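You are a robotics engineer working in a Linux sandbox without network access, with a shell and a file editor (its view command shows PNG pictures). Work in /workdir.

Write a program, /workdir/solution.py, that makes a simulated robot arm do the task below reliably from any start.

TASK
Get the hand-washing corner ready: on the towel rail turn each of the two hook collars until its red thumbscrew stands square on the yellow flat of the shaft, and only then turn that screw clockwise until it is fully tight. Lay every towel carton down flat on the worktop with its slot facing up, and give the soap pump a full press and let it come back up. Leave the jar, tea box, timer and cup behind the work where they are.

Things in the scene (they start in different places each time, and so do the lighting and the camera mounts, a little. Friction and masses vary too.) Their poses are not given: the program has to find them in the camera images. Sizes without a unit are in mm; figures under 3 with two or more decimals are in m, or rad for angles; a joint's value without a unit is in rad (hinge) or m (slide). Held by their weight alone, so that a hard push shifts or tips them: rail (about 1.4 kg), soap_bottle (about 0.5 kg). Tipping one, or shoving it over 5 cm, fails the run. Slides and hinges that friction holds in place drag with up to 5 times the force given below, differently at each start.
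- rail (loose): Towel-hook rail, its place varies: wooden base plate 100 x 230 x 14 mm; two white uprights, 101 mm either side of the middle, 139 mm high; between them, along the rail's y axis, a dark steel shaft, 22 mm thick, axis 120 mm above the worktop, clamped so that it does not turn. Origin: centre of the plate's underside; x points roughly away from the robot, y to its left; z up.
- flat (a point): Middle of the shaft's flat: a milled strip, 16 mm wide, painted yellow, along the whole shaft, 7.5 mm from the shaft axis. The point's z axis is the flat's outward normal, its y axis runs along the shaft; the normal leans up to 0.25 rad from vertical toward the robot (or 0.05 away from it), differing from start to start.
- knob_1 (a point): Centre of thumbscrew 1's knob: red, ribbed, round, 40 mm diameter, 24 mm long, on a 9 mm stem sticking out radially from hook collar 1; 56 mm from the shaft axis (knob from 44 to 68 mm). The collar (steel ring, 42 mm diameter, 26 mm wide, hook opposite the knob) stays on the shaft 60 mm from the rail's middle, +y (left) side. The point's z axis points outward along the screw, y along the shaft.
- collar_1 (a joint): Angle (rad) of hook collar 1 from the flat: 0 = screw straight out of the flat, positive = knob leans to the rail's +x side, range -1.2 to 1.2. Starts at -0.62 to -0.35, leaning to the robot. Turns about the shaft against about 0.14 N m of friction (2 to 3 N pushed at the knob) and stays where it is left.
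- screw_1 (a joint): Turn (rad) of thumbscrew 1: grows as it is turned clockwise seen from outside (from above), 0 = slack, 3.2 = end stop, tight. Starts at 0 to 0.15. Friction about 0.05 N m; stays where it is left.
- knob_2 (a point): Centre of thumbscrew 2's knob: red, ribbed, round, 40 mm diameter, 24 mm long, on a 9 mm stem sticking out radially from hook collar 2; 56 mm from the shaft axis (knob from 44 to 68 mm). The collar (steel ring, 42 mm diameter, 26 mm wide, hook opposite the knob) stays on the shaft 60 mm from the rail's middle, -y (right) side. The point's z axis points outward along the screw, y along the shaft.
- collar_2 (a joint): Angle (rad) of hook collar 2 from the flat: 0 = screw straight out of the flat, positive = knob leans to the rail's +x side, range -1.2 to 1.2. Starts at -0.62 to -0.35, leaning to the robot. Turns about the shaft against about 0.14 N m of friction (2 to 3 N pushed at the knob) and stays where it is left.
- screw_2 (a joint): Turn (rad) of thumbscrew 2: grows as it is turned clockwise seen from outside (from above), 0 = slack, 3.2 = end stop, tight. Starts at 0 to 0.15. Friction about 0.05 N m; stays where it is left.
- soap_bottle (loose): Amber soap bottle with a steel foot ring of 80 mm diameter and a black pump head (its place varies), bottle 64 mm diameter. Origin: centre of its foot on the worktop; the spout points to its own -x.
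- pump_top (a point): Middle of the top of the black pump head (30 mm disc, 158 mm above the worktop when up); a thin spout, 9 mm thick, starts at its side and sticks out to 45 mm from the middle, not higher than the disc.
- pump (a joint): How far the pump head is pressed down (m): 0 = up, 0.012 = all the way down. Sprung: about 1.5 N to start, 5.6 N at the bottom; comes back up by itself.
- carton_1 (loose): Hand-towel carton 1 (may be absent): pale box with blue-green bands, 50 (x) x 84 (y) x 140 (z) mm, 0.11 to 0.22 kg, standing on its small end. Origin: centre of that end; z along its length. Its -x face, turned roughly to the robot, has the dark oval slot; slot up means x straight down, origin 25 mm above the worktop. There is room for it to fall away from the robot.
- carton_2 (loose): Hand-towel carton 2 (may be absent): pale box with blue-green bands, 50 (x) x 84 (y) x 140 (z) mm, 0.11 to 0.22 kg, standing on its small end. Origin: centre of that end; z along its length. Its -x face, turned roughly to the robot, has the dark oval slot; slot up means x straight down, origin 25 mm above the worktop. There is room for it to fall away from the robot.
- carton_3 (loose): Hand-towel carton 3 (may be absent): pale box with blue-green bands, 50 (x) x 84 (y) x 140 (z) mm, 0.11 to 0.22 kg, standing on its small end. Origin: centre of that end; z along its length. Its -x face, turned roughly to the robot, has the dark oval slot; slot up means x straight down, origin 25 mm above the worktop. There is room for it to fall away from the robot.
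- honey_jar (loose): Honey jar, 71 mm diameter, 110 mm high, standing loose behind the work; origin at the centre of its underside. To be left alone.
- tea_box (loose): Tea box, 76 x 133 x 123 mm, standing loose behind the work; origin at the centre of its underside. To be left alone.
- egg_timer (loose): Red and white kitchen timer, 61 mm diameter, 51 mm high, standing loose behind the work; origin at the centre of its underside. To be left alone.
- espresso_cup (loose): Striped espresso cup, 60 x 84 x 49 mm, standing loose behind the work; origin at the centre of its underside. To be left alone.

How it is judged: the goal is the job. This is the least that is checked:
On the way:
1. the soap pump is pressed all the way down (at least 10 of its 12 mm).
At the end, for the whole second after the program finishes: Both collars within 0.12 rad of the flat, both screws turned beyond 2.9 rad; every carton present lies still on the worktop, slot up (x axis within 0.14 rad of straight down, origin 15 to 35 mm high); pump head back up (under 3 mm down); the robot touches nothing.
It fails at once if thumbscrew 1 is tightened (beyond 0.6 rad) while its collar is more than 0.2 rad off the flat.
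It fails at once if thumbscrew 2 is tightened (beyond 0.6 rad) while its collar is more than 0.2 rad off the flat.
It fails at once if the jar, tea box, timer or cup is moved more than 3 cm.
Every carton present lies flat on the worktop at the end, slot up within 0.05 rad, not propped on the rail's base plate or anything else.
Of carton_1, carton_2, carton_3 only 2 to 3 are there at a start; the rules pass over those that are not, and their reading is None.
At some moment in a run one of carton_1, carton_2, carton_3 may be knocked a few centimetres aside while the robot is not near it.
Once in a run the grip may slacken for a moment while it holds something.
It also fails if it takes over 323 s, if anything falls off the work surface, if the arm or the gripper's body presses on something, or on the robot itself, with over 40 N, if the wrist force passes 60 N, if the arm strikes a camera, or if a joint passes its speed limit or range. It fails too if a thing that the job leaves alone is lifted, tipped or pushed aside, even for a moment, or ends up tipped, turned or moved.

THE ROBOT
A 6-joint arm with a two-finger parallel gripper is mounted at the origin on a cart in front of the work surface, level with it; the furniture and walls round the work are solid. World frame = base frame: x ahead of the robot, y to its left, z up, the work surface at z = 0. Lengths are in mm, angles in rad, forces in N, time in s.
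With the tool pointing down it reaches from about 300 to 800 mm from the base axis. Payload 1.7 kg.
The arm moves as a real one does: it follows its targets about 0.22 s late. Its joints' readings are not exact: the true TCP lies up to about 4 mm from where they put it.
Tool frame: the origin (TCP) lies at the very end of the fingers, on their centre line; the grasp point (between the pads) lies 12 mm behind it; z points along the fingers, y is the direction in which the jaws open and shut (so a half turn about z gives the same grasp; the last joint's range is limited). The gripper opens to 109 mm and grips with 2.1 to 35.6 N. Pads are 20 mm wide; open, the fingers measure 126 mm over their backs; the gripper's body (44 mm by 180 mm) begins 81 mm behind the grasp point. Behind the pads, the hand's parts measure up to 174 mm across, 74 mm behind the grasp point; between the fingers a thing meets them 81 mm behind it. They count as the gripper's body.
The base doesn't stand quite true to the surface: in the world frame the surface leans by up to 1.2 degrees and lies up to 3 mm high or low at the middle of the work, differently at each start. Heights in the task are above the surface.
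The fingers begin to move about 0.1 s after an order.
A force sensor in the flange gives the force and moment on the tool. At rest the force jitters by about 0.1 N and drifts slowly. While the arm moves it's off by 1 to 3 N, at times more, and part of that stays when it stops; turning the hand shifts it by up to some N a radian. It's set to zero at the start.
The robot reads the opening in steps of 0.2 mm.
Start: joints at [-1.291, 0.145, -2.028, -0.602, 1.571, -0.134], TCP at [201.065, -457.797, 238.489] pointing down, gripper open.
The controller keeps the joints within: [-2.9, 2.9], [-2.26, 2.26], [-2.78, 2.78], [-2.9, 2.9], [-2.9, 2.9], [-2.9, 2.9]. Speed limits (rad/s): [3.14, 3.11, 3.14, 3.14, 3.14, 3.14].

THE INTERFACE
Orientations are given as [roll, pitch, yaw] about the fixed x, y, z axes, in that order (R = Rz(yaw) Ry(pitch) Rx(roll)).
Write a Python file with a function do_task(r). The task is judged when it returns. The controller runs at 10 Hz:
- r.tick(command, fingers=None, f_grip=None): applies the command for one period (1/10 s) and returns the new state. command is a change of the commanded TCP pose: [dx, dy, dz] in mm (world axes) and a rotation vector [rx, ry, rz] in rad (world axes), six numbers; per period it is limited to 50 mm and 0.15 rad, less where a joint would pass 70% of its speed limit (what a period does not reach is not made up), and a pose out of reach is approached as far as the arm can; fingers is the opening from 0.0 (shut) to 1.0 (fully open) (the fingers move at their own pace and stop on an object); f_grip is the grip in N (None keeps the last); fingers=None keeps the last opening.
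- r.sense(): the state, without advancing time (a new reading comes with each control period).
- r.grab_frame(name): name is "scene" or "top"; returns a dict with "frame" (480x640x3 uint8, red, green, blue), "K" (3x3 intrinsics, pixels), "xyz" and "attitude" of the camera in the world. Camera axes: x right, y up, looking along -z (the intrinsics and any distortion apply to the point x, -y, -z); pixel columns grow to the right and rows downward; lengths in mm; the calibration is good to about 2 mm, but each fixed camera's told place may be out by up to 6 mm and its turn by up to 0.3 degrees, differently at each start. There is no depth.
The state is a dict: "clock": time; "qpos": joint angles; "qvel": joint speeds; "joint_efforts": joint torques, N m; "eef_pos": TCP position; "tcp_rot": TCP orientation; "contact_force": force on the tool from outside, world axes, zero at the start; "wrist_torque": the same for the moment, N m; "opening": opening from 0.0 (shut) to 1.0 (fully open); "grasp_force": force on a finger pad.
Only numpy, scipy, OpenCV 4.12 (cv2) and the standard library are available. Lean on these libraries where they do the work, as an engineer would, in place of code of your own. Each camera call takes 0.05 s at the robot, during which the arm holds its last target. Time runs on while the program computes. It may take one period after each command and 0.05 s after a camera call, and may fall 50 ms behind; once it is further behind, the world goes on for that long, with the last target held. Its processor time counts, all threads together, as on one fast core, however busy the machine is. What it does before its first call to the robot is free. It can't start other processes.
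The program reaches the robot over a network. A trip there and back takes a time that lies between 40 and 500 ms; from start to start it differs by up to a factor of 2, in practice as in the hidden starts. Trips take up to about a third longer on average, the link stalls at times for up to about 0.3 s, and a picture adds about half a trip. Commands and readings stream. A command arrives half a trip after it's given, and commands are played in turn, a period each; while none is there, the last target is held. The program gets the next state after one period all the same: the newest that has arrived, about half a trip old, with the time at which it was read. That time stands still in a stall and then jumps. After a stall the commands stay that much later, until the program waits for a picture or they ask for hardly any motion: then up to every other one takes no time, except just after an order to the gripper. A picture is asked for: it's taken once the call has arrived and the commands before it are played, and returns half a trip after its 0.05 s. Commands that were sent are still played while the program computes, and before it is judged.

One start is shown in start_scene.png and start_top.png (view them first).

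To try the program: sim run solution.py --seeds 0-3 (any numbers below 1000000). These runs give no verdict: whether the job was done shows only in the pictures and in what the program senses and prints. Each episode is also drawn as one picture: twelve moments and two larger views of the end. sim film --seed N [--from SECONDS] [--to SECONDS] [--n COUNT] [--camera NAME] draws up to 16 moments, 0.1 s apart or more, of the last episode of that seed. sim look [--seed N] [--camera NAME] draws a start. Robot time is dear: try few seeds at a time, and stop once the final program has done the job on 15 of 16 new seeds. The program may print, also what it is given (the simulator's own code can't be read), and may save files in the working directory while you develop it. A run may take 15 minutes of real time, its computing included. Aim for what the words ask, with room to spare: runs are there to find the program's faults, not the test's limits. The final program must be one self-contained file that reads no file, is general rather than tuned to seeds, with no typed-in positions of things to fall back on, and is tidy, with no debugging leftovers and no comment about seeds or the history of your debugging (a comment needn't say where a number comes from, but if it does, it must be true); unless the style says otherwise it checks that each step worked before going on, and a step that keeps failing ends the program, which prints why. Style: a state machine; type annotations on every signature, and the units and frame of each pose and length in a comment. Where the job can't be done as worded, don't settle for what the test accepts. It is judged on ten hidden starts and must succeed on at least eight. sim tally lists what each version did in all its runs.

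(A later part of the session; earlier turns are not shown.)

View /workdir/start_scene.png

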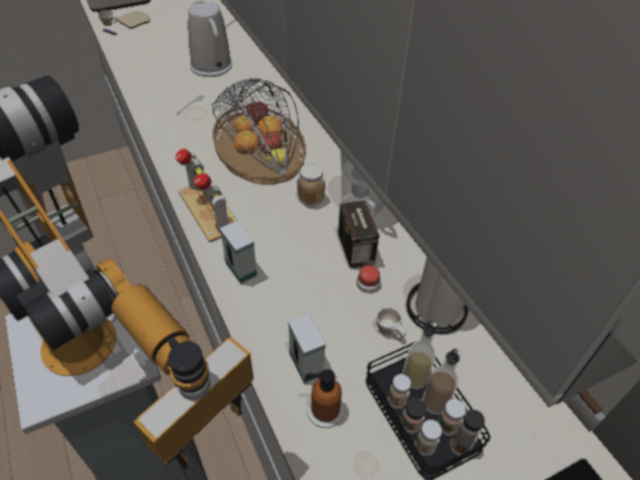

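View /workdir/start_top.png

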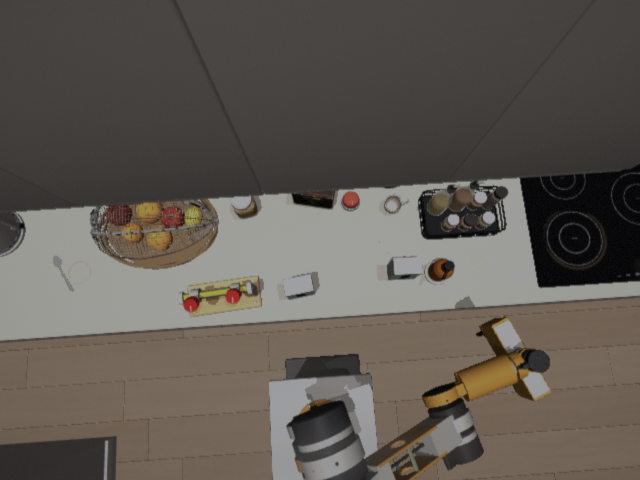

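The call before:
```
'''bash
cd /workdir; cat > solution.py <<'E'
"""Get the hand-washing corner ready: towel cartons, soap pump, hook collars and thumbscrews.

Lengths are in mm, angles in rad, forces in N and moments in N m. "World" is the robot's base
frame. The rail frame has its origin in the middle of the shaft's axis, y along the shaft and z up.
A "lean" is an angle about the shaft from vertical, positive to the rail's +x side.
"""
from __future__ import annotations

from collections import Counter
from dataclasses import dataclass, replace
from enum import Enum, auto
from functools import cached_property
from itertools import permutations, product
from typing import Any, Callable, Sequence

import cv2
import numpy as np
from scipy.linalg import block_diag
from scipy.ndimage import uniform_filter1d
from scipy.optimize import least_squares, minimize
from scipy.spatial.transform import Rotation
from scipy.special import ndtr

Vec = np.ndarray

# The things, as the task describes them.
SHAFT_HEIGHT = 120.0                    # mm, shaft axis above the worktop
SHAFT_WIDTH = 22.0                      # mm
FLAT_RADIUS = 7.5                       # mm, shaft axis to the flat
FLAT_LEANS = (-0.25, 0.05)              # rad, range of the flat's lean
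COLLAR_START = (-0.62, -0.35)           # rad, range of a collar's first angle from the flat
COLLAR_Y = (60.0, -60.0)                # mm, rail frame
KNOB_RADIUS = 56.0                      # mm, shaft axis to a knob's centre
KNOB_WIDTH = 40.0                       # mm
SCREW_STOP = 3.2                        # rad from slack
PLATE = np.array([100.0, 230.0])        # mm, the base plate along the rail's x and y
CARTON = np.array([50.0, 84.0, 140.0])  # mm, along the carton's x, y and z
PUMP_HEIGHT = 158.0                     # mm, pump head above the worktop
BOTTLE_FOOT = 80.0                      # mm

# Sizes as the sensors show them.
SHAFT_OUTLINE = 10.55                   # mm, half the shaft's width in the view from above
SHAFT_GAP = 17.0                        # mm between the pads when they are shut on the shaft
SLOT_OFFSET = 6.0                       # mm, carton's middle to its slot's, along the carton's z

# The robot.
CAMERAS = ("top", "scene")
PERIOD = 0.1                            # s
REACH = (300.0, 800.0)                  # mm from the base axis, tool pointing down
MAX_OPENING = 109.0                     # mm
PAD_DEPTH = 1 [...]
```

```text
0 3 0 1.82 [ 437.481 -439.704  158.   ] [-0.525 -0.739] 0.297 [-0.094 -0.126]
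1 3 0 1.78 [ 402.385 -404.231  158.   ] [-0.653 -0.55 ] 0.368 [-0.074 -0.087]
2 3 0 1.66 [ 439.222 -421.222  158.   ] [-0.501 -0.65 ] -0.102 [-0.102 -0.097]
3 3 0 1.82 [ 401.885 -435.731  158.   ] [-0.707 -0.698] 0.17 [-0.229 -0.217]
4 2 0 2.15 [ 425.214 -402.643  158.   ] [-0.573 -0.47 ] -0.108 [-0.037 -0.037]
5 3 0 1.81 [ 453.625 -417.188  158.   ] [-0.706 -0.718] 0.006 [-0.103 -0.127]
6 2 0 1.78 [ 412.071 -454.679  158.   ] [-0.421 -0.426] 0.06 [0.055 0.04 ]
7 3 0 1.82 [ 425.077 -436.308  158.   ] [-0.542 -0.772] -0.025 [-0.147 -0.162]
8 2 0 1.84 [ 432.947 -416.579  158.   ] [-0.5   -0.382] -0.097 [0.026 0.023]
9 3 0 1.96 [ 428.375 -425.     158.   ] [-0.409 -0.425] 0.273 [-0.039 -0.023]
10 3 0 1.64 [ 459.  -405.2  158. ] [-0.669 -0.52 ] -0.074 [-0.013 -0.054]
11 3 0 1.74 [ 427.5   -434.333  158.   ] [-0.557 -0.785] -0.134 [-0.178 -0.181]
12 3 0 2.62 [ 399.75 -405.75  158.  ] [-0.586 -0.628] 0.141 [-0.003 -0.039]
13 3 0 1.93 [ 461.621 -436.241  158.   ] [-0.568 -0.655] -0.012 [-0.185 -0.174]
14 3 0 2.22 [ 432. -405.  158.] [-0.542 -0.488] 0.331 [-0.064 -0.058]
15 2 0 1.62 [ 456.714 -405.429  158.   ] [-0.667 -0.531] -0.125 [-0.068 -0.086]
```

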